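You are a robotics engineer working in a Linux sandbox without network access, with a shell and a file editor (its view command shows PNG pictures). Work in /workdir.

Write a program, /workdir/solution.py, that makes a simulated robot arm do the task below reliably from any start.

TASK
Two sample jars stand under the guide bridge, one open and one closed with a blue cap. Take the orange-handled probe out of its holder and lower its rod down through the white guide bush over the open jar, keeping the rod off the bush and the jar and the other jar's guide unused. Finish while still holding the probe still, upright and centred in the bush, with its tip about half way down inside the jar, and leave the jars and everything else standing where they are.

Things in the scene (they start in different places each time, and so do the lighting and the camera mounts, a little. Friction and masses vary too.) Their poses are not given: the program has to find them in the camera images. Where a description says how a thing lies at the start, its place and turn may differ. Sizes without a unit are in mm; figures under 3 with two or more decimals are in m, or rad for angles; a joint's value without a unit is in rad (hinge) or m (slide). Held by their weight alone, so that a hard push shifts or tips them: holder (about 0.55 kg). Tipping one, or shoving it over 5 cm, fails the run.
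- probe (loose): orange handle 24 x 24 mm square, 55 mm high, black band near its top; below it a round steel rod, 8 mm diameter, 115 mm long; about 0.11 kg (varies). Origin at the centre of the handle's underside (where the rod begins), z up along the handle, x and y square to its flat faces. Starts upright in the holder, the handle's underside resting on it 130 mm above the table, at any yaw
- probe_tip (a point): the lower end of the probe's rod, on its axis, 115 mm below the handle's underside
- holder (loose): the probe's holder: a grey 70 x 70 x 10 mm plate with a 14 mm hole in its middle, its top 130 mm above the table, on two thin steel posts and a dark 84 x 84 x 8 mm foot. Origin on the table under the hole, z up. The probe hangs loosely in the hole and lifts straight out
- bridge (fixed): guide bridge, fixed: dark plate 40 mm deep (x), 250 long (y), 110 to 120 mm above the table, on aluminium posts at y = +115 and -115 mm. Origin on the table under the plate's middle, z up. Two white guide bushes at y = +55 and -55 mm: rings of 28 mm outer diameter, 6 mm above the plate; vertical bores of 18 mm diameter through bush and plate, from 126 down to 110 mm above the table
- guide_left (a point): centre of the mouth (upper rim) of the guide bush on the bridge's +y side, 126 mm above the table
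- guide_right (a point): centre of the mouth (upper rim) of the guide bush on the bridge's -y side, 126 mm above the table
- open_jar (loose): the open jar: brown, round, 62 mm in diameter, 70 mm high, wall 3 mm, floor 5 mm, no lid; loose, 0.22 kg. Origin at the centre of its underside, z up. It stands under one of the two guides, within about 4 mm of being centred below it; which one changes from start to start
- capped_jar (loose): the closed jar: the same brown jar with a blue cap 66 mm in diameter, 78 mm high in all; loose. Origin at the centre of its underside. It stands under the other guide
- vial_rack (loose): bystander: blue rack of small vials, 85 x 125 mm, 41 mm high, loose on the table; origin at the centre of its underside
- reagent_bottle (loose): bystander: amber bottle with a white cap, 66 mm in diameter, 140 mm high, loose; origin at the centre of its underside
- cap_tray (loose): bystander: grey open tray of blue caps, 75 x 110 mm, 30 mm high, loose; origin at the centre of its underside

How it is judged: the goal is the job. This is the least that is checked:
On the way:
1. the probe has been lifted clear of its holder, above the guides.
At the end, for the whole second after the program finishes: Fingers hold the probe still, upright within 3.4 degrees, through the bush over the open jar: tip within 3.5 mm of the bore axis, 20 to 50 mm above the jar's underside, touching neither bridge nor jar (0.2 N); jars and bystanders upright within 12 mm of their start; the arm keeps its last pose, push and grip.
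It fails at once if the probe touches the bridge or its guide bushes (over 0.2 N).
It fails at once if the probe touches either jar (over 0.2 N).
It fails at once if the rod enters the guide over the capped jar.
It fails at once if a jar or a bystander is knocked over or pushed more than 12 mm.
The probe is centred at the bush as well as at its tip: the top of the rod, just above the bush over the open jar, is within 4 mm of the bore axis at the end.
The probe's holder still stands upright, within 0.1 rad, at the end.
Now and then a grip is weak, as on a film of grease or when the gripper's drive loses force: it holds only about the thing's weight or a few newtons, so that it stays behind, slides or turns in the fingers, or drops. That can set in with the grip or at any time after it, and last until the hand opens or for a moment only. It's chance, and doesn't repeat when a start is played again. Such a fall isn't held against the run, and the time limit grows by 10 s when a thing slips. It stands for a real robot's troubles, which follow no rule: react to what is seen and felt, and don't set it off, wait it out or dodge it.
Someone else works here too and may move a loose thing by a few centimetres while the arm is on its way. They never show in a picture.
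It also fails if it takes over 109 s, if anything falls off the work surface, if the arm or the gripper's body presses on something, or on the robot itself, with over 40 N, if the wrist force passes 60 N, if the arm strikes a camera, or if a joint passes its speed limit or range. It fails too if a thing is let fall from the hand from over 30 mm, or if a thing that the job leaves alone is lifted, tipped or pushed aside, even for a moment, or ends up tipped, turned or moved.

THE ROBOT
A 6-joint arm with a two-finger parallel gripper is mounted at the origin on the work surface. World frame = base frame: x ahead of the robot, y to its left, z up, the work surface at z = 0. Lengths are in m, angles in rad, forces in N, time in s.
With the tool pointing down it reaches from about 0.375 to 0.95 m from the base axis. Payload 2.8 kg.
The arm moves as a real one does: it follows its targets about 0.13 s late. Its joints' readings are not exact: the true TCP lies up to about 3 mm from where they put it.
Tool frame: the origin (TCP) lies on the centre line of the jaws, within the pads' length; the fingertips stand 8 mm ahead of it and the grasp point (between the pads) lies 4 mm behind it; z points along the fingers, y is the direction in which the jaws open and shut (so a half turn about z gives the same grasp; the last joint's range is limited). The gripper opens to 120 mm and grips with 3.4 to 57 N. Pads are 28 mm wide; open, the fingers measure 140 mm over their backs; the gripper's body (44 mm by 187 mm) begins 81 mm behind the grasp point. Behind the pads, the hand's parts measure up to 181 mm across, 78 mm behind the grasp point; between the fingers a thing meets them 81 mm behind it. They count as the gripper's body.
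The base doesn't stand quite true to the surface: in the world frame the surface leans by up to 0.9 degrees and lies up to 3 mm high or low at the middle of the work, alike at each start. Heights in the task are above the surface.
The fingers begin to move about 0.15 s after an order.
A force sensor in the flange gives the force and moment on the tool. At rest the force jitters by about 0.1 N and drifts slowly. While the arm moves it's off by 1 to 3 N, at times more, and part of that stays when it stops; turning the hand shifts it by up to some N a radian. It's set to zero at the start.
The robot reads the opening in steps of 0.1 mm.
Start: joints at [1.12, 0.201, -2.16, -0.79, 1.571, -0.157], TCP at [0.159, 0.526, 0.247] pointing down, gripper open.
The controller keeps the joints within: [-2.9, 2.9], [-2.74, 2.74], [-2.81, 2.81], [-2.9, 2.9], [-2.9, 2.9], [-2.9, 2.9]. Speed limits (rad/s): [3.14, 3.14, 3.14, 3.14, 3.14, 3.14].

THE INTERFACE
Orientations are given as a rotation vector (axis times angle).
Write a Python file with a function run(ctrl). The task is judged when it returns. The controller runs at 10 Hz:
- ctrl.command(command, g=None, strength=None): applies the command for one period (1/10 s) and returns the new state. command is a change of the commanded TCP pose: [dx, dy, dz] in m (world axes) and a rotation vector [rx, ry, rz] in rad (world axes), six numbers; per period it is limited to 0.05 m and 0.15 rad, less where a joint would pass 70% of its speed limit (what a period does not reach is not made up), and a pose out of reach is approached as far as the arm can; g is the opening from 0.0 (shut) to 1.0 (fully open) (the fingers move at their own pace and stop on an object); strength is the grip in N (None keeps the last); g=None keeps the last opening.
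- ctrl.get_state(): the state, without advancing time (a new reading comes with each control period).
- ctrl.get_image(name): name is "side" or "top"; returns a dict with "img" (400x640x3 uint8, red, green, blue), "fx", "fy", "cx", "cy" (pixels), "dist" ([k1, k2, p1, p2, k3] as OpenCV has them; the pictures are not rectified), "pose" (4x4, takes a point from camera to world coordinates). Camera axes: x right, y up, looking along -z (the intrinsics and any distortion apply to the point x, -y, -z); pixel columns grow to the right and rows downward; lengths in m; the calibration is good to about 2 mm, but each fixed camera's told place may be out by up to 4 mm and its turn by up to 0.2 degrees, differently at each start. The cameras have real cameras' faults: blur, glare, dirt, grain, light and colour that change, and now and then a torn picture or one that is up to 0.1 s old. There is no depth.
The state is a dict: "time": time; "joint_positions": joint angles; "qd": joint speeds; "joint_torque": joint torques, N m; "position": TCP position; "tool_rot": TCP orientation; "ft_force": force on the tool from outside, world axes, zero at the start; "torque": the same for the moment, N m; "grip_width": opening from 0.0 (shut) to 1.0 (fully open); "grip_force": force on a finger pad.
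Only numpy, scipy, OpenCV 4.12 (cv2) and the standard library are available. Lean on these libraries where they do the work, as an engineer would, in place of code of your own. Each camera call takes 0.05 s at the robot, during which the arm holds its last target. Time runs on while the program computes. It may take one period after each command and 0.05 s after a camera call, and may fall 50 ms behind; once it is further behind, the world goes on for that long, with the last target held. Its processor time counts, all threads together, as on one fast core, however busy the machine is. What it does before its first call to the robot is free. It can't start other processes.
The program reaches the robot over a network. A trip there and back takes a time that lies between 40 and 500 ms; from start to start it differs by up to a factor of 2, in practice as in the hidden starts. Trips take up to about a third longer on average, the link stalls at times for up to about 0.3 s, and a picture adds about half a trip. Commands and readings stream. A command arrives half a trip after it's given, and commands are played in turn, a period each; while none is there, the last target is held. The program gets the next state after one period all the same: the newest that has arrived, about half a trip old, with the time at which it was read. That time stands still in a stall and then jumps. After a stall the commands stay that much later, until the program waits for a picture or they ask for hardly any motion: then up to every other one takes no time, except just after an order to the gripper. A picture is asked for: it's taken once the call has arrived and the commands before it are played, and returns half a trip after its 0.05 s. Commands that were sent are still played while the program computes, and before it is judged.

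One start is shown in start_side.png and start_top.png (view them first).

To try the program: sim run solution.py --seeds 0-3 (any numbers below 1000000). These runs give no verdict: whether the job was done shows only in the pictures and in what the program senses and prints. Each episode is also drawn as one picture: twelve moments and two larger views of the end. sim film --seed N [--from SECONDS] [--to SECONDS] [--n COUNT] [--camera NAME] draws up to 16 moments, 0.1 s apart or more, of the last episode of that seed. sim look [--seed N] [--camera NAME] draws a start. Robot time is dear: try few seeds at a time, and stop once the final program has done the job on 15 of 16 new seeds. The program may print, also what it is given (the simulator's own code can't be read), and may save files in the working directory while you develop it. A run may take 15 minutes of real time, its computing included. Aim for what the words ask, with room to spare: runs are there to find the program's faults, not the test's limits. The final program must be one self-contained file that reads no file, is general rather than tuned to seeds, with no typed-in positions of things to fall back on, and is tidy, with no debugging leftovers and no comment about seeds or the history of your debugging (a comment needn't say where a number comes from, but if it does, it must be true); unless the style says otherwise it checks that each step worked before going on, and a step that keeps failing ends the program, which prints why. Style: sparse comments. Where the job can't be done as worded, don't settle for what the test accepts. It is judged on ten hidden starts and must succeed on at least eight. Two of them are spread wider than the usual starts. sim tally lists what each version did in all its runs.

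View /workdir/start_side.png

View /workdir/start_top.png

```bash
cd /workdir; ls -la; sim --help; nproc; python3 -c "import cv2,scipy,numpy;print(cv2.__version__,scipy.__version__,numpy.__version__)"
```

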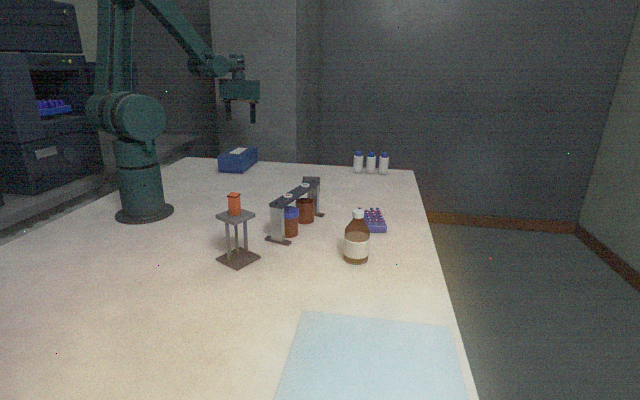

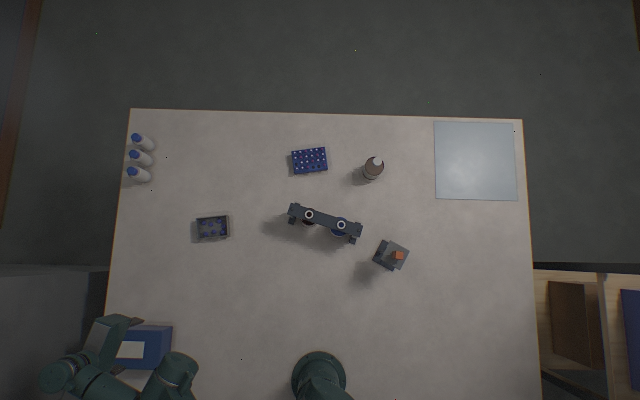

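```text
total 752
drwxr-xr-x  3 agent agent   4096 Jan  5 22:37 .
drwxr-xr-x 23 root  root    4096 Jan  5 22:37 ..
drwxr-xr-x  2 agent agent   4096 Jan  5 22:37 pics
-rw-r--r--  1 agent agent 471006 Jan  1  1970 start_side.png
-rw-r--r--  1 agent agent 286449 Jan  1  1970 start_top.png
usage: sim [-h] {run,look,film,tally} ...

positional arguments:
  {run,look,film,tally}

options:
  -h, --help            show this help message and exit
4
4.12.0 1.16.1 2.3.5
```

```bash
cd /workdir; sim run --help; sim look --help; sim film --help; ls pics; python3 -c "import matplotlib; print('mpl')"
mkdir -p d
cat > cap.py <<'E'
import numpy as np, pickle, time, os
def run(ctrl):
    s=ctrl.get_state(); print(s)
    out=[]
    for i in range(4):
        for n in ("side","top"):
            im=ctrl.get_image(n); out.append((n,im)); print(n,ctrl.get_state()['time'])
    for n,im in out[:2]: print(n,{k:v for k,v in im.items() if k!='img'})
    pickle.dump(out,open('/workdir/d/cap_%.5f.pkl'%out[0][1]['pose'][0][3],'wb'))
E
sim run cap.py --seeds 0-3; ls d pics
```

```text
usage: sim run [-h] [--seeds SEEDS] [--film] program

positional arguments:
  program

options:
  -h, --help     show this help message and exit
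  --seeds SEEDS
  --film
usage: sim look [-h] [--seed SEED] [--camera CAMERA]

options:
  -h, --help       show this help message and exit
  --seed SEED
  --camera CAMERA
usage: sim film [-h] [--seed SEED] [--from START] [--to STOP] [--n N]
                [--camera CAMERA]

options:
  -h, --help       show this help message and exit
  --seed SEED
  --from START
  --to STOP
  --n N
  --camera CAMERA
seed 0: ran (8.32 s)
  peaks (forces smoothed over 0.04 s; joint_speed as a share of its limit): {'wrist_N': 0.26, 'joint_speed': 0.0}
  printed:
    {'time': 0.0, 'joint_positions': array([ 1.11962371,  0.20095301, -2.16698755, -0.78566503,  1.570791  ,
           -0.15740788]), 'qd': array([ 0.00124886, -0.00064799, -0.00367667, -0.00162534, -0.00332296,
           -0.0001343 ]), 'joint_torque': array([-2.42653799e-01, -4.12560085e+01,  1.52942004e+01, -3.83402697e+00,
           -5.84897018e-03,  8.97189260e-03]), 'position': array([0.1573401 , 0.52250876, 0.24243816]), 'tool_rot': array([ 2.51833802,  1.86920975, -0.01595366]), 'ft_force': array([0., 0., 0.]), 'torque': array([-5.21134265e-05, -7.33252560e-04,  4.43552099e-04]), 'grip_force': 0.0, 'grip_width': 0.9998334443704197}
    side 0.5833
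    top 1.475
    side 2.3333
    top 3.2917
    side 4.175
    top 4.9917
    side 5.875
    top 6.7167
    side {'fx': 366.35, 'fy': 366.46, 'cx': 321.98, 'cy': 193.03, 'dist': array([-0.0326 ,  0.03686, -0.00016, -0.00024, -0.01284]), 'pose': array([[ 0.98869084, -0.05562238,  0.13927155,  0.75781336],
           [ 0.14991539,  0.34196487, -0.92767742, -1.037058  ],
           [ 0.00397365,  0.93806513,  0.34643619,  0.49707381],
           [ 0.        ,  0.        ,  0.        ,  1.        ]])}
    top {'fx': 344.2388888888889, 'fy': 344.2388888888889, 'cx': 319.5, 'cy': 199.5, 'dist': array([-0.,  0.,  0.,  0.,  0.]), 'pose': array([[-0.00585142,  0.98597147, -0.16681136,  0.40472821],
           [-0.99995458, -0.00451423,  0.00839422,  0.02816473],
           [ 0.00752344,  0.1668529 ,  0.9859531 ,  1.22577175],
           [ 0.        ,  0.        ,  0.        ,  1.        ]])}
seed 1: ran (7.29 s)
  peaks (forces smoothed over 0.04 s; joint_speed as a share of its limit): {'wrist_N': 0.26, 'joint_speed': 0.0}
  printed:
    {'time': 0.0, 'joint_positions': array([ 1.11962754,  0.20095653, -2.16699291, -0.78566885,  1.57079208,
           -0.15739773]), 'qd': array([-0.00116907,  0.00105648, -0.00316096, -0.00031564,  0.00340538,
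            0.00291657]), 'joint_torque': array([-2.37633434e-01, -4.12863666e+01,  1.53056586e+01, -3.83058888e+00,
            1.97336919e-02,  2.12704135e-02]), 'position': array([0.15733696, 0.52250761, 0.24243458]), 'tool_rot': array([ 2.51834273,  1.86920091, -0.0159614 ]), 'ft_force': array([0., 0., 0.]), 'torque': array([0.00849881, 0.00566555, 0.00320245]), 'grip_force': 0.0, 'grip_width': 0.9998334443704197}
    side 0.4917
    top 1.2917
    side 2.0417
    top 2.8333
    side 3.5167
    top 4.2083
    side 5.025
    top 5.7833
    side {'fx': 366.35, 'fy': 366.46, 'cx': 321.98, 'cy': 193.03, 'dist': array([-0.0326 ,  0.03686, -0.00016, -0.00024, -0.01284]), 'pose': array([[ 0.98981635, -0.01987575,  0.14095583,  0.75741501],
           [ 0.13859129,  0.36060628, -0.92236412, -1.02244243],
           [-0.03249688,  0.93250634,  0.3596886 ,  0.51117346],
           [ 0.        ,  0.        ,  0.        ,  1.        ]])}
    top {'fx': 344.2388888888889, 'fy': 344.2388888888889, 'cx': 319.5, 'cy': 199.5, 'dist': array([-0.,  0.,  0.,  0.,  0.]), 'pose': array([[-0.01993293,  0.98436714, -0.17499718,  0.38984125],
           [-0.99979794, -0.01916974,  0.0060506 ,  0.03810857],
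           [ 0.00260136,  0.17508243,  0.98455034,  1.24846013],
           [ 0.        ,  0.        ,  0.        ,  1.        ]])}
seed 2: ran (6.57 s)
  peaks (forces smoothed over 0.04 s; joint_speed as a share of its limit): {'wrist_N': 0.26, 'joint_speed': 0.0}
  printed:
    {'time': 0.0, 'joint_positions': array([ 1.11963271,  0.20095666, -2.16699044, -0.78566538,  1.5707879 ,
           -0.15739465]), 'qd': array([-0.0016051 , -0.00112658,  0.00204834,  0.00109143,  0.00171116,
           -0.00270531]), 'joint_torque': array([-2.42570631e-01, -4.13067736e+01,  1.52932956e+01, -3.83448849e+00,
           -3.74829043e-03, -1.69649058e-02]), 'position': array([0.15733531, 0.52250836, 0.24243495]), 'tool_rot': array([ 2.51833734,  1.86920103, -0.01595988]), 'ft_force': array([0., 0., 0.]), 'torque': array([-0.00013047,  0.00123469,  0.00093107]), 'grip_force': 0.0, 'grip_width': 0.9998334443704197}
    side 0.4417
    top 1.0917
    side 1.7333
    top 2.525
    side 3.0583
    top 3.7333
    side 4.4083
    top 5.075
    side {'fx': 366.35, 'fy': 366.46, 'cx': 321.98, 'cy': 193.03, 'dist': array([-0.0326 ,  0.03686, -0.00016, -0.00024, -0.01284]), 'pose': array([[ 0.98953768, -0.06018897,  0.13112004,  0.75327257],
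           [ 0.14417868,  0.3793994 , -0.91393031, -1.01962403],
           [ 0.00526166,  0.92327319,  0.38410797,  0.53258804],
           [ 0.        ,  0.        ,  0.        ,  1.        ]])}
    top {'fx': 344.2388888888889, 'fy': 344.2388888888889, 'cx': 319.5, 'cy': 199.5, 'dist': array([-0.,  0.,  0.,  0.,  0.]), 'pose': array([[ 0.01492303,  0.98538704, -0.16967523,  0.39953657],
           [-0.99932568,  0.02039192,  0.03053461,  0.05603702],
           [ 0.03354841,  0.16910514,  0.98502688,  1.25137304],
           [ 0.        ,  0.        ,  0.        ,  1.        ]])}
seed 3: ran (6.43 s)
  peaks (forces smoothed over 0.04 s; joint_speed as a share of its limit): {'wrist_N': 0.26, 'joint_speed': 0.0}
  printed:
    {'time': 0.0, 'joint_positions': array([ 1.11962899,  0.20095597, -2.16699427, -0.78566582,  1.57079725,
           -0.15739975]), 'qd': array([-0.00218092,  0.00218711,  0.00020749,  0.00178745, -0.00109823,
           -0.0018842 ]), 'joint_torque': array([-2.61947196e-01, -4.13410595e+01,  1.52880800e+01, -3.80851542e+00,
            7.17638961e-03, -3.60847704e-03]), 'position': array([0.15733455, 0.52250715, 0.24243366]), 'tool_rot': array([ 2.51834174,  1.86920688, -0.0159705 ]), 'ft_force': array([0., 0., 0.]), 'torque': array([-0.00669064,  0.00104794,  0.00510045]), 'grip_force': 0.0, 'grip_width': 0.9998334443704197}
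    side 0.4583
    top 1.0583
    side 1.6917
    top 2.3333
    side 2.9167
    top 3.55
    side 4.1833
    top 4.9083
    side {'fx': 366.35, 'fy': 366.46, 'cx': 321.98, 'cy': 193.03, 'dist': array([-0.0326 ,  0.03686, -0.00016, -0.00024, -0.01284]), 'pose': array([[ 0.98900288, -0.05292337,  0.13810293,  0.73740289],
           [ 0.14788693,  0.34340198, -0.92747212, -1.01512224],
           [ 0.00166013,  0.93769622,  0.34745222,  0.4968348 ],
           [ 0.        ,  0.        ,  0.        ,  1.        ]])}
    top {'fx': 344.2388888888889, 'fy': 344.2388888888889, 'cx': 319.5, 'cy': 199.5, 'dist': array([-0.,  0.,  0.,  0.,  0.]), 'pose': array([[ 0.02307674,  0.98981349, -0.14048742,  0.41280759],
           [-0.99973054,  0.02249457, -0.00573071,  0.0391217 ],
           [-0.00251213,  0.14058181,  0.99006588,  1.25271438],
           [ 0.        ,  0.        ,  0.        ,  1.        ]])}
4 run
d:
cap_0.73740.pkl
cap_0.75327.pkl
cap_0.75742.pkl
cap_0.75781.pkl

pics:
Traceback (most recent call last):
  File "<string>", line 1, in <module>
    import matplotlib; print('mpl')
    ^^^^^^^^^^^^^^^^^
ModuleNotFoundError: No module named 'matplotlib'
```

```bash
cd /workdir; cat > u.py <<'E'
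import numpy as np, cv2, pickle, glob
def proj(im,P):
    T=np.array(im['pose']); q=(np.atleast_2d(P)-T[:3,3])@T[:3,:3]*[1,-1,-1]
    K=np.array([[im['fx'],0,im['cx']],[0,im['fy'],im['cy']],[0,0,1]])
    return cv2.projectPoints(q,np.zeros(3),np.zeros(3),K,np.array(im['dist']))[0][:,0]
def crop(img,c,w,h,s,interp=cv2.INTER_CUBIC):
    x=int(np.clip(c[0]-w/2,0,640-w));y=int(np.clip(c[1]-h/2,0,400-h))
    return cv2.resize(img[y:y+h,x:x+w,::-1],None,fx=s,fy=s,interpolation=interp)
E
python3 -c "
from u import *
for k,n in enumerate(['side','top']):
  t=[]
  for f in sorted(glob.glob('d/cap*')):
    o=pickle.load(open(f,'rb')); im=o[k][1]
    t.append(crop(im['img'],proj(im,[.56,-.05,.08])[0],200,130,4))
  cv2.imwrite(n+'.png',np.vstack([np.hstack(t[:2]),np.hstack(t[2:])]))
"; ls -R . | head -30
```

View /workdir/side.png

View /workdir/top.png

```text
.:
cap.py
d
pics
side.png
start_side.png
start_top.png
top.png
u.py

./d:
cap_0.73740.pkl
cap_0.75327.pkl
cap_0.75742.pkl
cap_0.75781.pkl

./pics:
```

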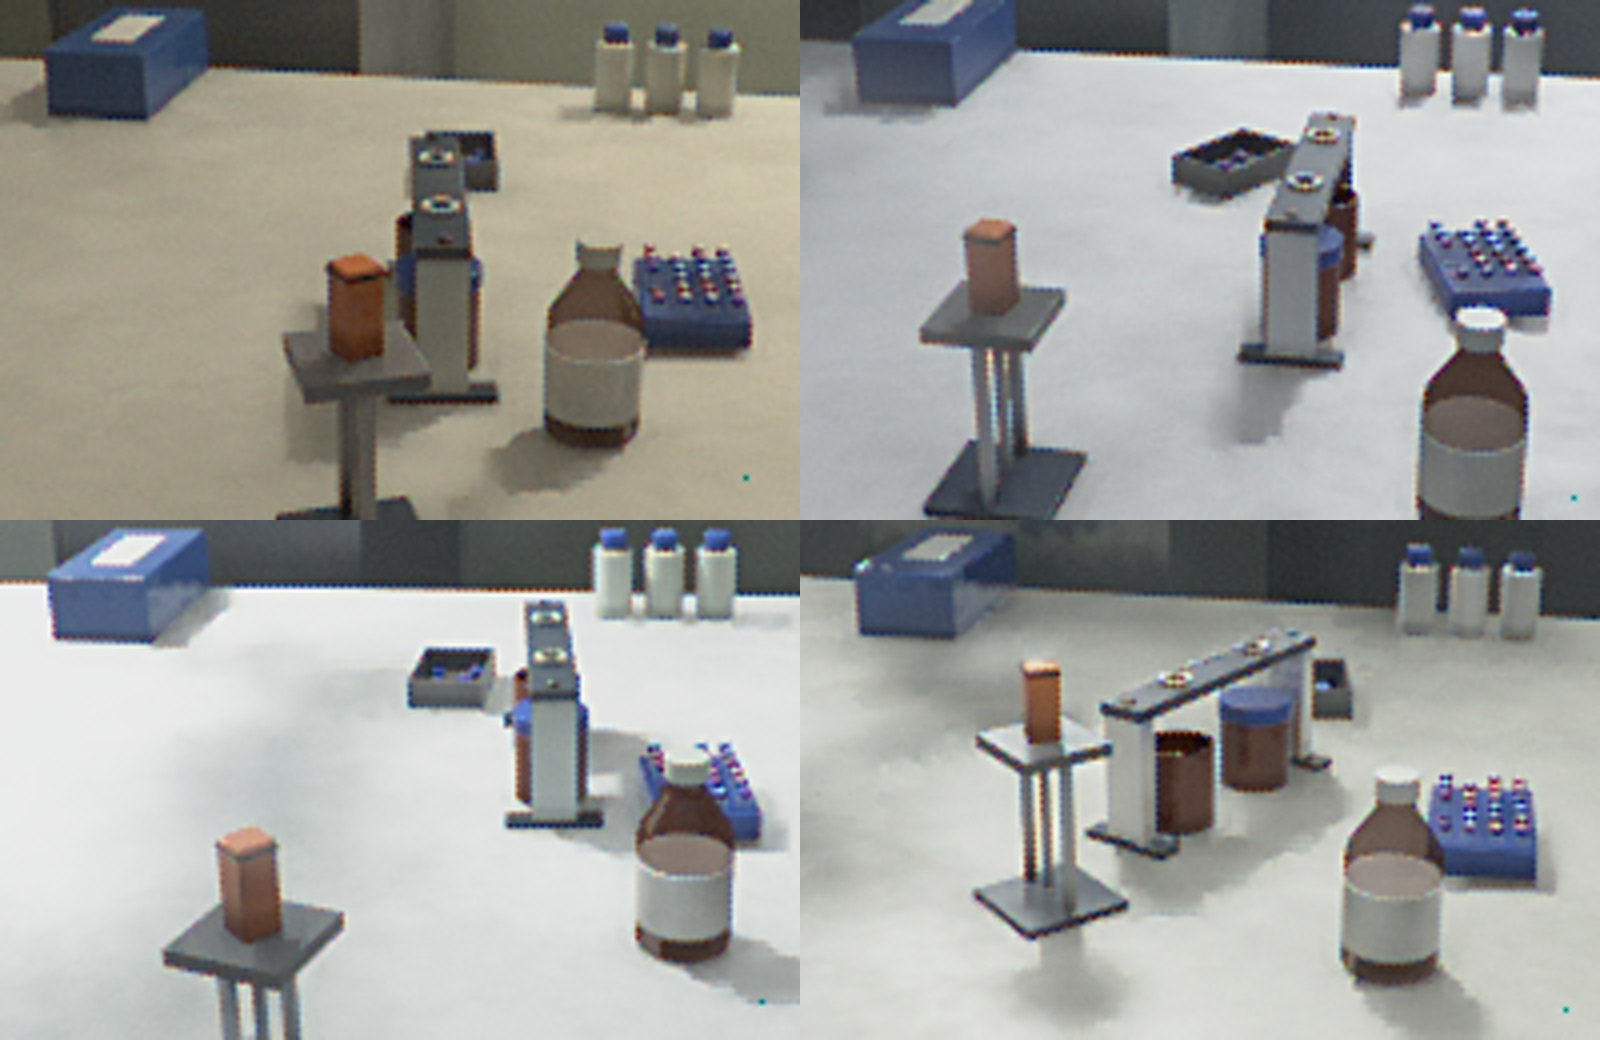

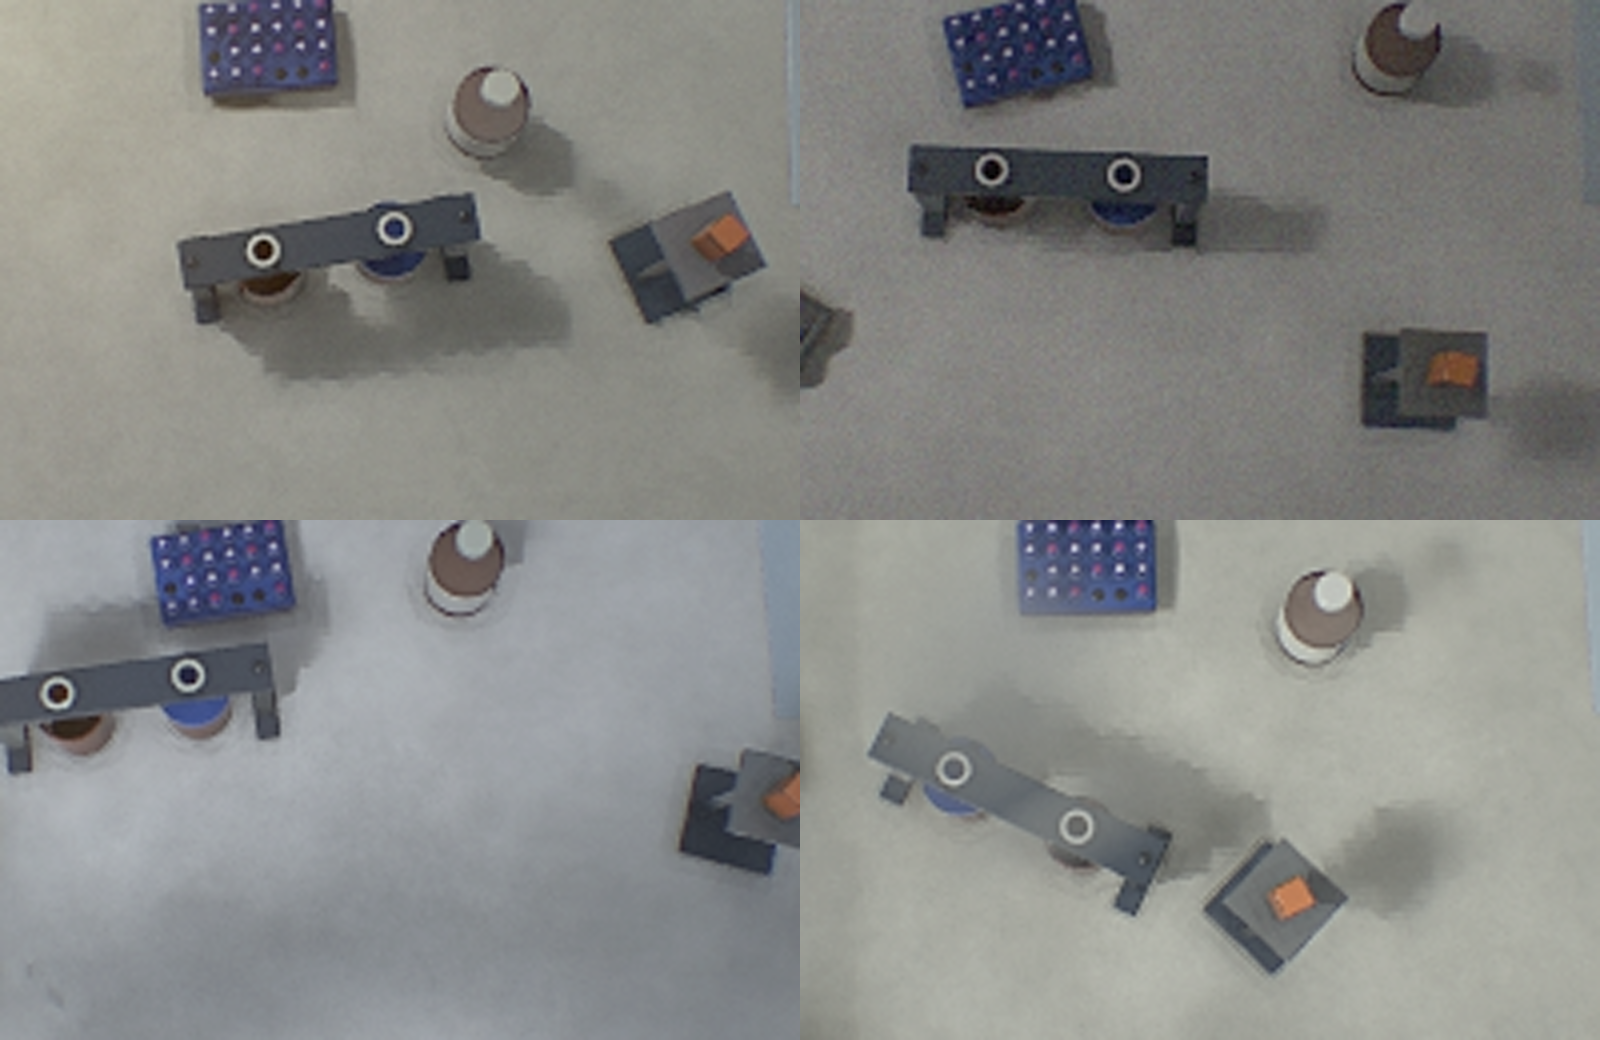

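```bash
cd /workdir; cat > v1.py <<'E'
import cv2
import numpy as np
from scipy.optimize import least_squares
from scipy.spatial.transform import Rotation as Rot
cv2.setNumThreads(1)
UP=np.array([0,0,1.])
class View:
    def __init__(s, shot):
        s.img=shot['img'].astype(np.float32)
        T=np.array(shot['pose']); s.R=T[:3,:3]*[1,-1,-1]; s.eye=T[:3,3]
        s.K=np.array([[shot['fx'],0,shot['cx']],[0,shot['fy'],shot['cy']],[0,0,1]]); s.dist=np.array(shot['dist'],float)
    def project(s,P):
        q=(np.reshape(P,(-1,3))-s.eye)@s.R
        return cv2.projectPoints(q,np.zeros(3),np.zeros(3),s.K,s.dist)[0][:,0]
    def at_height(s,uv,z):
        n=cv2.undistortPoints(np.array(uv,float).reshape(-1,1,2),s.K,s.dist)[:,0]
        d=np.c_[n,np.ones(len(n))]@s.R.T
        return s.eye+d*((z-s.eye[2])/d[:,2:])
def find_bushes(top):
    step=.0015
    xs,ys=np.arange(.3,.95,step),np.arange(-.45,.45,step)
    c=np.array([[xs[i],ys[j],.126] for i in (0,-1) for j in (0,-1)])
    H=cv2.getPerspectiveTransform(np.float32(top.project(c)),np.float32((c[:,1::-1]-[ys[0],xs[0]])/step))
    flat=cv2.warpPerspective(top.img.min(2),H,(len(ys),len(xs)))
    r=np.hypot(*np.mgrid[-12:13,-12:13])*step
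    t=cv2.GaussianBlur(np.float32((r>.009)&(r<.014)),(0,0),1.3)
    sc=cv2.matchTemplate(flat,t,cv2.TM_CCOEFF_NORMED)
    i,j=np.nonzero((sc==cv2.dilate(sc,np.ones((9,9))))&(sc>.45))
    P=np.c_[xs[i+12],ys[j+12],np.full(len(i),.126)]; v=sc[i,j]
    d=np.linalg.norm(P[:,None]-P,axis=2)
    m=np.where(abs(d-.11)<.005,v[:,None]+v,0)
    a,b=np.unravel_index(m.argmax(),m.shape)
    print(np.sort(v)[::-1][:5].round(2),d[a,b])
    return P[[a,b]]
def orange(img):
    r,g,b=np.moveaxis(cv2.GaussianBlur(img,(0,0),.8),2,0)
    return (r-g)/(r+g+20)*(g>b-8), r-b
def find_handle(top,side):
    o,_=orange(top.img)
    r,g,b=np.moveaxis(cv2.GaussianBlur(top.img,(0,0),2),2,0)
    m=np.minimum(r-g,r-b)
    i,j=np.nonzero((m==cv2.dilate(m,np.ones((9,9))))&(m>12))
    P=top.at_height(np.c_[j,i],.175)
    r,g,b=np.moveaxis(cv2.GaussianBlur(side.img,(0,0),2),2,0)
    ms=cv2.dilate(np.minimum(r-g,r-b),np.ones((5,5)))
    uv=np.clip(side.project(P-[0,0,.015]).round().astype(int),0,[639,399])
    sc=np.minimum(m[i,j],ms[uv[:,1],uv[:,0]])
    print(np.sort(sc)[::-1][:4].round())
    return P[sc.argmax()]*[1,1,0]+[0,0,.13]
def box(view,o,R,lo,hi):
    out=[]
    lim=np.array([lo,hi])
    for ax in range(3):
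        for s in (0,1):
            q=np.zeros((4,3)); a,b=(ax+1)%3,(ax+2)%3
            q[:,ax]=lim[s,ax]; q[:,a]=lim[[0,1,1,0],a]; q[:,b]=lim[[0,0,1,1],b]
            q=o+q@R.T
            if (view.eye-q[0])@R[:,ax]*(2*s-1)>0: out.append(q)
    return out
def cover(poly,px):
    e=np.roll(poly,-1,0)-poly
    n=e[:,::-1]*[1,-1]/(np.linalg.norm(e,axis=1)[:,None]+1e-12)
    n*=np.sign(((poly.mean(0)-poly)*n).sum())
    d=n@px.T-(n*poly).sum(1)[:,None]
    if len(poly)==4:
        c=np.clip(d+.5,0,1)
        return np.clip(c[0]+c[2]-1,0,1)*np.clip(c[1]+c[3]-1,0,1)
    return np.clip(d.min(0)+.5,0,1)
class Patch:
    def __init__(s,view,pts,margin):
        s.view=view; uv=view.project(pts)
        s.lo=lo=np.floor(uv.min(0)-margin-2).astype(int); hi=np.ceil(uv.max(0)+margin+3).astype(int)
        s.img=view.img[lo[1]:hi[1],lo[0]:hi[0]]; s.shape=s.img.shape[:2]
        y,x=np.mgrid[lo[1]:hi[1],lo[0]:hi[0]]; s.px=np.c_[x.ravel(),y.ravel()].astype(float)
        m=np.zeros(s.shape,np.uint8); cv2.fillConvexPoly(m,cv2.convexHull(np.int32((uv-lo).round())),1)
        s.mask=cv2.dilate(m,cv2.getStructuringElement(cv2.MORPH_ELLIPSE,(2*margin+1,)*2)).ravel()>0
    def blur(s,c): return cv2.GaussianBlur(c.reshape(s.shape),(0,0),.7).ravel()
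    def cov(s,poly): return s.blur(cover(s.view.project(poly),s.px))
    def resid(s,cols,W=np.eye(3)):
        A=np.array(cols).T; Y=s.img.reshape(-1,3); a=A[s.mask]
        c=np.linalg.solve(a.T@a+1e-2*np.eye(a.shape[1]),a.T@Y[s.mask])
        s.model=(A@c).reshape(s.img.shape)
        return ((a@c-Y[s.mask])@W.T).ravel()
CH=np.array([[.1,.1,.1],[.7,-.7,0],[.4,.4,-.8]])
def fit_handle(views,p):
    pats=[Patch(v,p+np.array([[x,y,z] for x in(-.016,.016) for y in (-.016,.016) for z in (0,.055)]),3) for v in views]
    def f(x):
        R=Rot.from_rotvec([0,0,x[0]/10]).as_matrix(); out=[]
        for k,pt in enumerate(pats):
            o=p+pt.view.R[:,:2]@x[1+2*k:3+2*k]*1e-3
            out.append(pt.resid([np.ones(len(pt.px))]+[pt.cov(q) for q in box(pt.view,o,R,[-.012,-.012,0],[.012,.012,.055])],CH))
        return np.concatenate(out)
    rs=[least_squares(f,[a*10,.1,.1,.1,.1],max_nfev=12,ftol=1e-3,method='trf',x_scale=5) for a in (.1,.6,1.1)]
    print([(round(np.degrees(r.x[0]/10)%90,1),round(r.cost)) for r in rs])
    r=min(rs,key=lambda r:r.cost); f(r.x)
    ps=[v.at_height(v.project(p+v.R[:,:2]@r.x[1+2*k:3+2*k]*1e-3),.13)[0] for k,v in enumerate(views)]
    return ps,r.x[0]/10,pats
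E
cat > t1.py <<'E'
from v1 import *
import glob,pickle,time
rows=[]
for f in sorted(glob.glob('d/cap*')):
    o=pickle.load(open(f,'rb'))
    for k in (0,2):
        side,top=View(o[k][1]),View(o[k+1][1])
        t=time.time();print(find_bushes(top)); p=find_handle(top,side)
        ps,yaw,pats=fit_handle([top,side],p); print(np.round(ps,4),time.time()-t)
    rows.append(np.hstack([cv2.resize(np.clip(a,0,255)[...,::-1],(300,300),interpolation=0) for p in pats for a in (p.img,p.model)]))
cv2.imwrite('o.png',np.vstack(rows))
E
python3 t1.py
```

View /workdir/o.png

```text
[0.93 0.83 0.64 0.49 0.49] 0.11002272492535357
[[ 0.564  0.069  0.126]
 [ 0.585 -0.039  0.126]]
[37.  9.  8.  7.]
[(np.float64(0.7), 92469), (np.float64(34.8), 82508), (np.float64(34.9), 82507)]
[[ 0.577  -0.2966  0.13  ]
 [ 0.5792 -0.298   0.13  ]] 0.15621113777160645
[0.93 0.83 0.64 0.5  0.48] 0.11002272492535357
[[ 0.564  0.069  0.126]
 [ 0.585 -0.039  0.126]]
[44.  8.  8.  8.]
[(np.float64(0.2), 126803), (np.float64(34.7), 114416), (np.float64(34.8), 114418)]
[[ 0.577  -0.2966  0.13  ]
 [ 0.5792 -0.2981  0.13  ]] 0.12677240371704102
[0.9  0.89 0.53 0.47 0.46] 0.11101013467247044
[[0.6285 0.021  0.126 ]
 [0.63   0.132  0.126 ]]
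[24. -3. -4. -4.]
[(np.float64(3.0), 62891), (np.float64(35.0), 69729), (np.float64(1.0), 62868)]
[[ 0.4679 -0.2408  0.13  ]
 [ 0.466  -0.2412  0.13  ]] 0.1285848617553711
[0.9  0.89 0.54 0.52 0.49] 0.11101013467247044
[[0.6285 0.021  0.126 ]
 [0.63   0.132  0.126 ]]
[23. -3. -3. -4.]
[(np.float64(2.9), 59614), (np.float64(35.0), 66083), (np.float64(1.6), 59650)]
[[ 0.4684 -0.2408  0.13  ]
 [ 0.4659 -0.2411  0.13  ]] 0.13158011436462402
[0.92 0.9  0.63 0.58 0.56] 0.10884047960203051
[[0.636  0.2385 0.126 ]
 [0.6495 0.1305 0.126 ]]
[29.  7. -1. -3.]
[(np.float64(89.9), 92772), (np.float64(40.3), 78720), (np.float64(40.5), 78730)]
[[ 0.5346 -0.3547  0.13  ]
 [ 0.5395 -0.3639  0.13  ]] 0.1448652744293213
[0.91 0.9  0.64 0.63 0.56] 0.10884047960203051
[[0.636  0.2385 0.126 ]
 [0.6495 0.1305 0.126 ]]
[29.  6. -2. -3.]
[(np.float64(89.5), 92253), (np.float64(40.2), 78807), (np.float64(40.2), 78820)]
[[ 0.5346 -0.3547  0.13  ]
 [ 0.5395 -0.3639  0.13  ]] 0.14991378784179688
[0.95 0.92 0.68 0.54 0.51] 0.10937664284480493
[[0.5205 0.057  0.126 ]
 [0.567  0.156  0.126 ]]
[45. -2. -2. -2.]
[(np.float64(16.6), 59235), (np.float64(26.5), 56143), (np.float64(24.8), 56269)]
[[ 0.4606 -0.1085  0.13  ]
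 [ 0.4555 -0.1037  0.13  ]] 0.16365623474121094
[0.95 0.92 0.68 0.57 0.53] 0.10937664284480493
[[0.5205 0.057  0.126 ]
 [0.567  0.156  0.126 ]]
[45. -2. -2. -2.]
[(np.float64(16.6), 59141), (np.float64(26.8), 56068), (np.float64(15.8), 55384)]
[[ 0.4604 -0.1086  0.13  ]
 [ 0.4563 -0.1052  0.13  ]] 0.15456891059875488
[ WARN:0@1.870] global loadsave.cpp:1063 imwrite_ Unsupported depth image for selected encoder is fallbacked to CV_8U.
```

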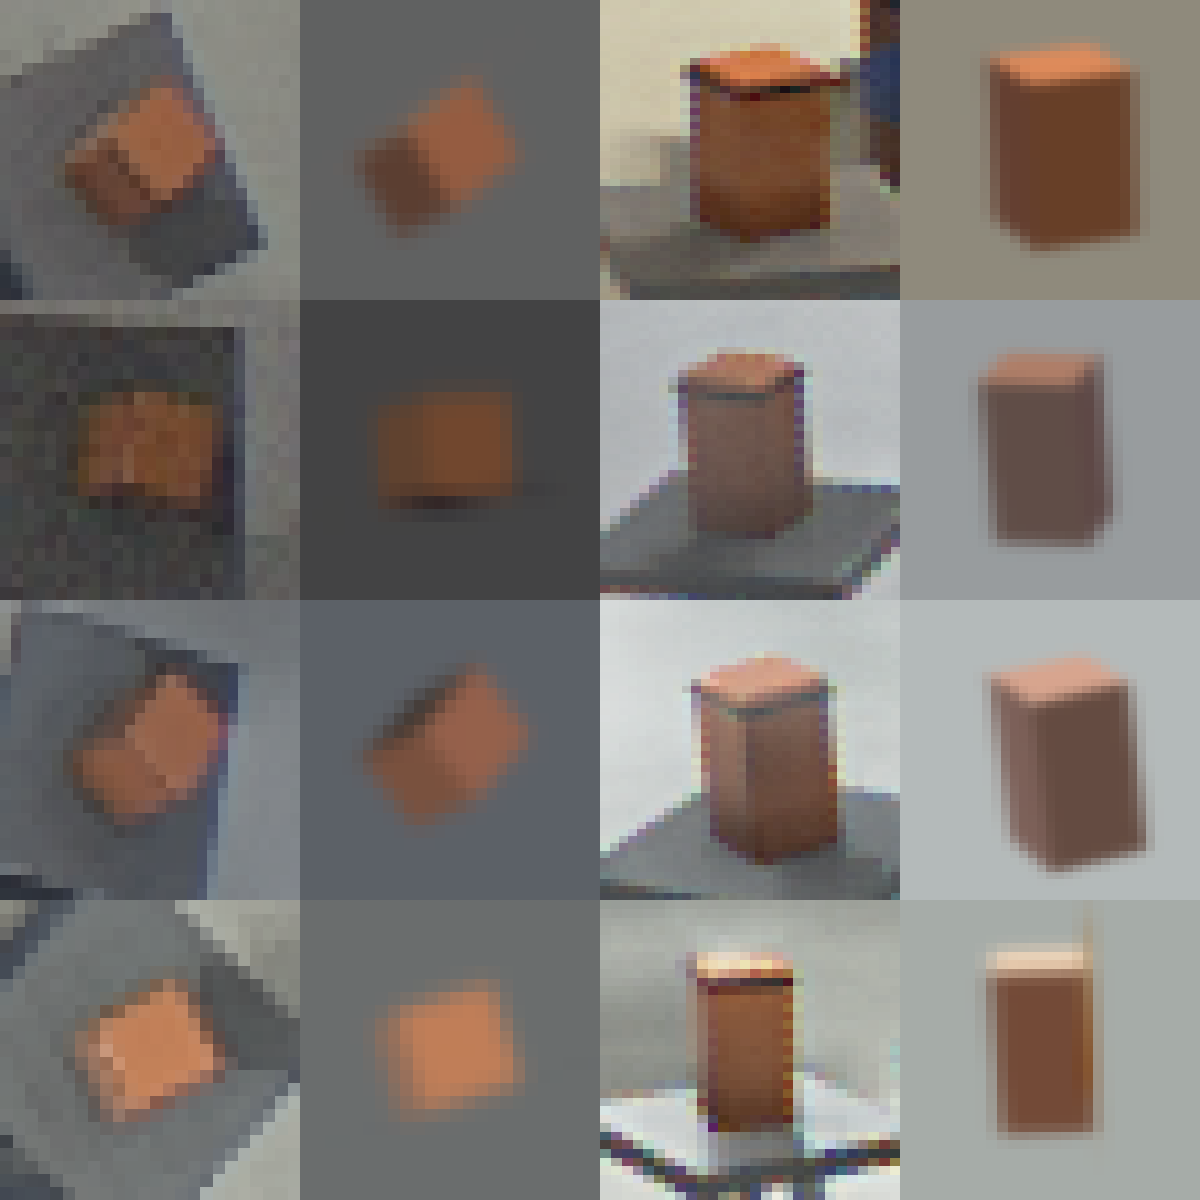

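```bash
cd /workdir; cat v1.py > e1.py; cat >> e1.py <<'E'
import pickle
def down(yaw): return Rot.from_rotvec([0,0,yaw])*Rot.from_rotvec([np.pi,0,0])
class Arm:
    def __init__(s,c):
        s.c=c; s.s=c.get_state(); s.p=s.s['position'].copy(); s.r=Rot.from_rotvec(s.s['tool_rot']); s.log=[]
    def step(s,p,r,**k):
        s.s=s.c.command(np.r_[p-s.p,(r*s.r.inv()).as_rotvec()],**k); s.p,s.r=p,r; s.log.append((s.s,p,r.as_rotvec()))
    def wait(s,n,**k):
        for _ in range(n): s.step(s.p,s.r,**k)
    def move(s,p,r=None,v=.25):
        r=s.r if r is None else r; p0,r0=s.p,s.r; w=(r*r0.inv()).as_rotvec(); p=np.array(p)
        n=int(max(np.linalg.norm(p-p0)/v*10,np.linalg.norm(w)/.07,5))
        for i in range(1,n+1):
            u=(1-np.cos(np.pi*i/n))/2; s.step(p0+(p-p0)*u,Rot.from_rotvec(w*u)*r0)
def run(ctrl):
    a=Arm(ctrl); out=[]
    def shots(tag):
        a.wait(5)
        x=[ctrl.get_image(n) for n in('side','top')]; a.wait(1); out.append((tag,x,a.s))
        print(tag,a.s['time'],(a.s['position']-a.p).round(4),(Rot.from_rotvec(a.s['tool_rot'])*a.r.inv()).as_rotvec().round(4),a.s['joint_positions'].round(2),a.s['ft_force'].round(2),a.s['grip_width']*120,a.s['grip_force'])
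        pickle.dump((out,a.log),open('/workdir/d/e1.pkl','wb'))
        return [View(i) for i in x]
    side,top=shots('start')
    B=find_bushes(top); ps,yaw,_=fit_handle([top,side],find_handle(top,side)); p=np.array([(ps[0][0]+ps[1][0])/2,ps[0][1],0])
    yaw=(yaw+np.pi/4)%(np.pi/2)-np.pi/4
    a.move([.45,.3,.33],down(.6)); a.move(p+UP*.23,down(yaw)); a.wait(1,g=.6); shots('pre')
    a.move(p+UP*.165,v=.1); shots('around'); a.wait(12,g=0,strength=40); shots('grip')
    a.move(p+UP*.32,v=.08); shots('lift')
    b=B[0]*[1,1,0]+UP*.305
    a.move(b,down(0)); shots('over0')
    a.move(b,down(np.pi/2)); shots('over90')
    a.move(b+[0,-.1,0]); shots('-y')
    a.move(b+[0,-.2,0]); shots('-2y')
    a.move(b+[0,.15,0]); shots('+y')
    a.move(b+[.12,0,0]); shots('+x')
    for ang in (.35,-.35):
        T=Rot.from_rotvec([ang,0,0]); a.move(b-UP*.15+T.apply(UP*.15),T*down(np.pi/2)); shots('tilt%.2f'%ang)
E
sim run e1.py --seeds 3; cat > t2.py <<'E'
from u import *
o,log=pickle.load(open('d/e1.pkl','rb'))
for k,n in enumerate(['side','top']):
  t=[]
  for tag,x,s in o[1:]:
    c=crop(x[k]['img'],proj(x[k],s['position']-[0,0,.05])[0],110,110,4).copy(); cv2.putText(c,tag,(5,20),0,.7,(0,255,255),2); t.append(c)
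  cv2.imwrite(n+'.png',np.vstack([np.hstack(t[i:i+4]) for i in (0,4,8)]))
E
python3 t2.py; ls pics
```

View /workdir/side.png

View /workdir/top.png

```text
seed 3: ran (43.03 s)
  peaks (forces smoothed over 0.04 s; joint_speed as a share of its limit): {'wrist_N': 2.68, 'joint_speed': 0.42}
  printed:
    start 1.6917 [0.     0.0001 0.0001] [ 0.0002 -0.0001  0.    ] [ 1.12  0.2  -2.17 -0.79  1.57 -0.16] [-0.44 -0.15 -0.76] 119.98001332445035 0.0
    [0.93 0.83 0.64 0.52 0.52] 0.11002272492535357
    [37.  9.  8.  7.]
    [(np.float64(0.4), 91757), (np.float64(35.1), 81520), (np.float64(34.9), 81522)]
    pre 7.825 [0.0018 0.0037 0.0041] [ 0.0051 -0.0103 -0.0004] [-0.6   0.42 -1.89 -0.74  1.58 -1.22] [-0.04 -0.78 -0.13] 72.05696202531645 0.0
    around 10.25 [0.0018 0.0037 0.0042] [ 0.0049 -0.0105 -0.0004] [-0.6   0.54 -1.94 -0.91  1.58 -1.22] [-0.11 -1.22 -0.38] 72.05696202531645 0.0
    grip 13.4083 [0.0018 0.0037 0.0042] [ 0.0049 -0.0104 -0.0004] [-0.6   0.54 -1.94 -0.91  1.58 -1.22] [-0.07 -1.06 -1.06] 24.478680879413723 39.06452862407605
    lift 17.3167 [0.0019 0.0037 0.0046] [ 0.0046 -0.0111 -0.0004] [-0.6   0.29 -1.78 -0.51  1.58 -1.22] [ 0.32 -1.26 -1.64] 24.478680879413723 39.06843952045165
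    over0 20.7583 [0.0019 0.0038 0.0041] [-0.0018 -0.0114 -0.0002] [-0.02  0.13 -2.03 -0.61  1.57 -0.02] [ 0.31 -1.63 -0.94] 24.478680879413723 39.06780205060386
    over90 24.95 [0.0019 0.0039 0.004 ] [ 0.0113 -0.0017 -0.    ] [-0.03  0.13 -2.02 -0.59  1.58 -1.6 ] [-0.75  0.58 -1.23] 24.478680879413723 39.06795758262888
    -y 27.4833 [0.002  0.0038 0.0041] [ 0.0118 -0.0019 -0.0003] [-0.21  0.13 -2.03 -0.59  1.58 -1.78] [ 0.02  0.01 -1.45] 24.478680879413723 39.06871782018243
    -2y 30.0 [0.0019 0.0038 0.0041] [ 0.012  -0.002  -0.0005] [-0.38  0.16 -2.   -0.58  1.58 -1.95] [-0.26  0.33 -1.11] 24.478680879413723 39.06783978551175
    +y 33.3583 [0.0019 0.0039 0.0041] [ 0.0111 -0.0018 -0.    ] [ 0.23  0.22 -1.92 -0.57  1.58 -1.34] [-0.88 -0.69 -1.38] 24.478680879413723 39.067814752243066
    +x 36.0833 [0.0019 0.004  0.0038] [ 0.0117 -0.0014 -0.    ] [-0.02  0.39 -1.68 -0.5   1.58 -1.59] [-0.31  0.   -1.67] 24.478680879413723 39.06709228888758
    tilt0.35 38.525 [0.0019 0.0038 0.0041] [ 0.0114 -0.0017 -0.0009] [-0.26  0.14 -2.03 -0.51  1.92 -1.85] [-0.28 -0.46 -0.8 ] 24.478680879413723 39.05954884841776
    tilt-0.35 41.3083 [0.0019 0.0039 0.0041] [ 0.0114 -0.0017  0.0006] [ 0.2   0.21 -1.95 -0.53  1.24 -1.36] [-0.93 -0.7  -1.87] 24.478680879413723 39.07549888853396
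seed 3 drawn, picture: /workdir/pics/film_5_3.png
1 run
film_5_3.png
```

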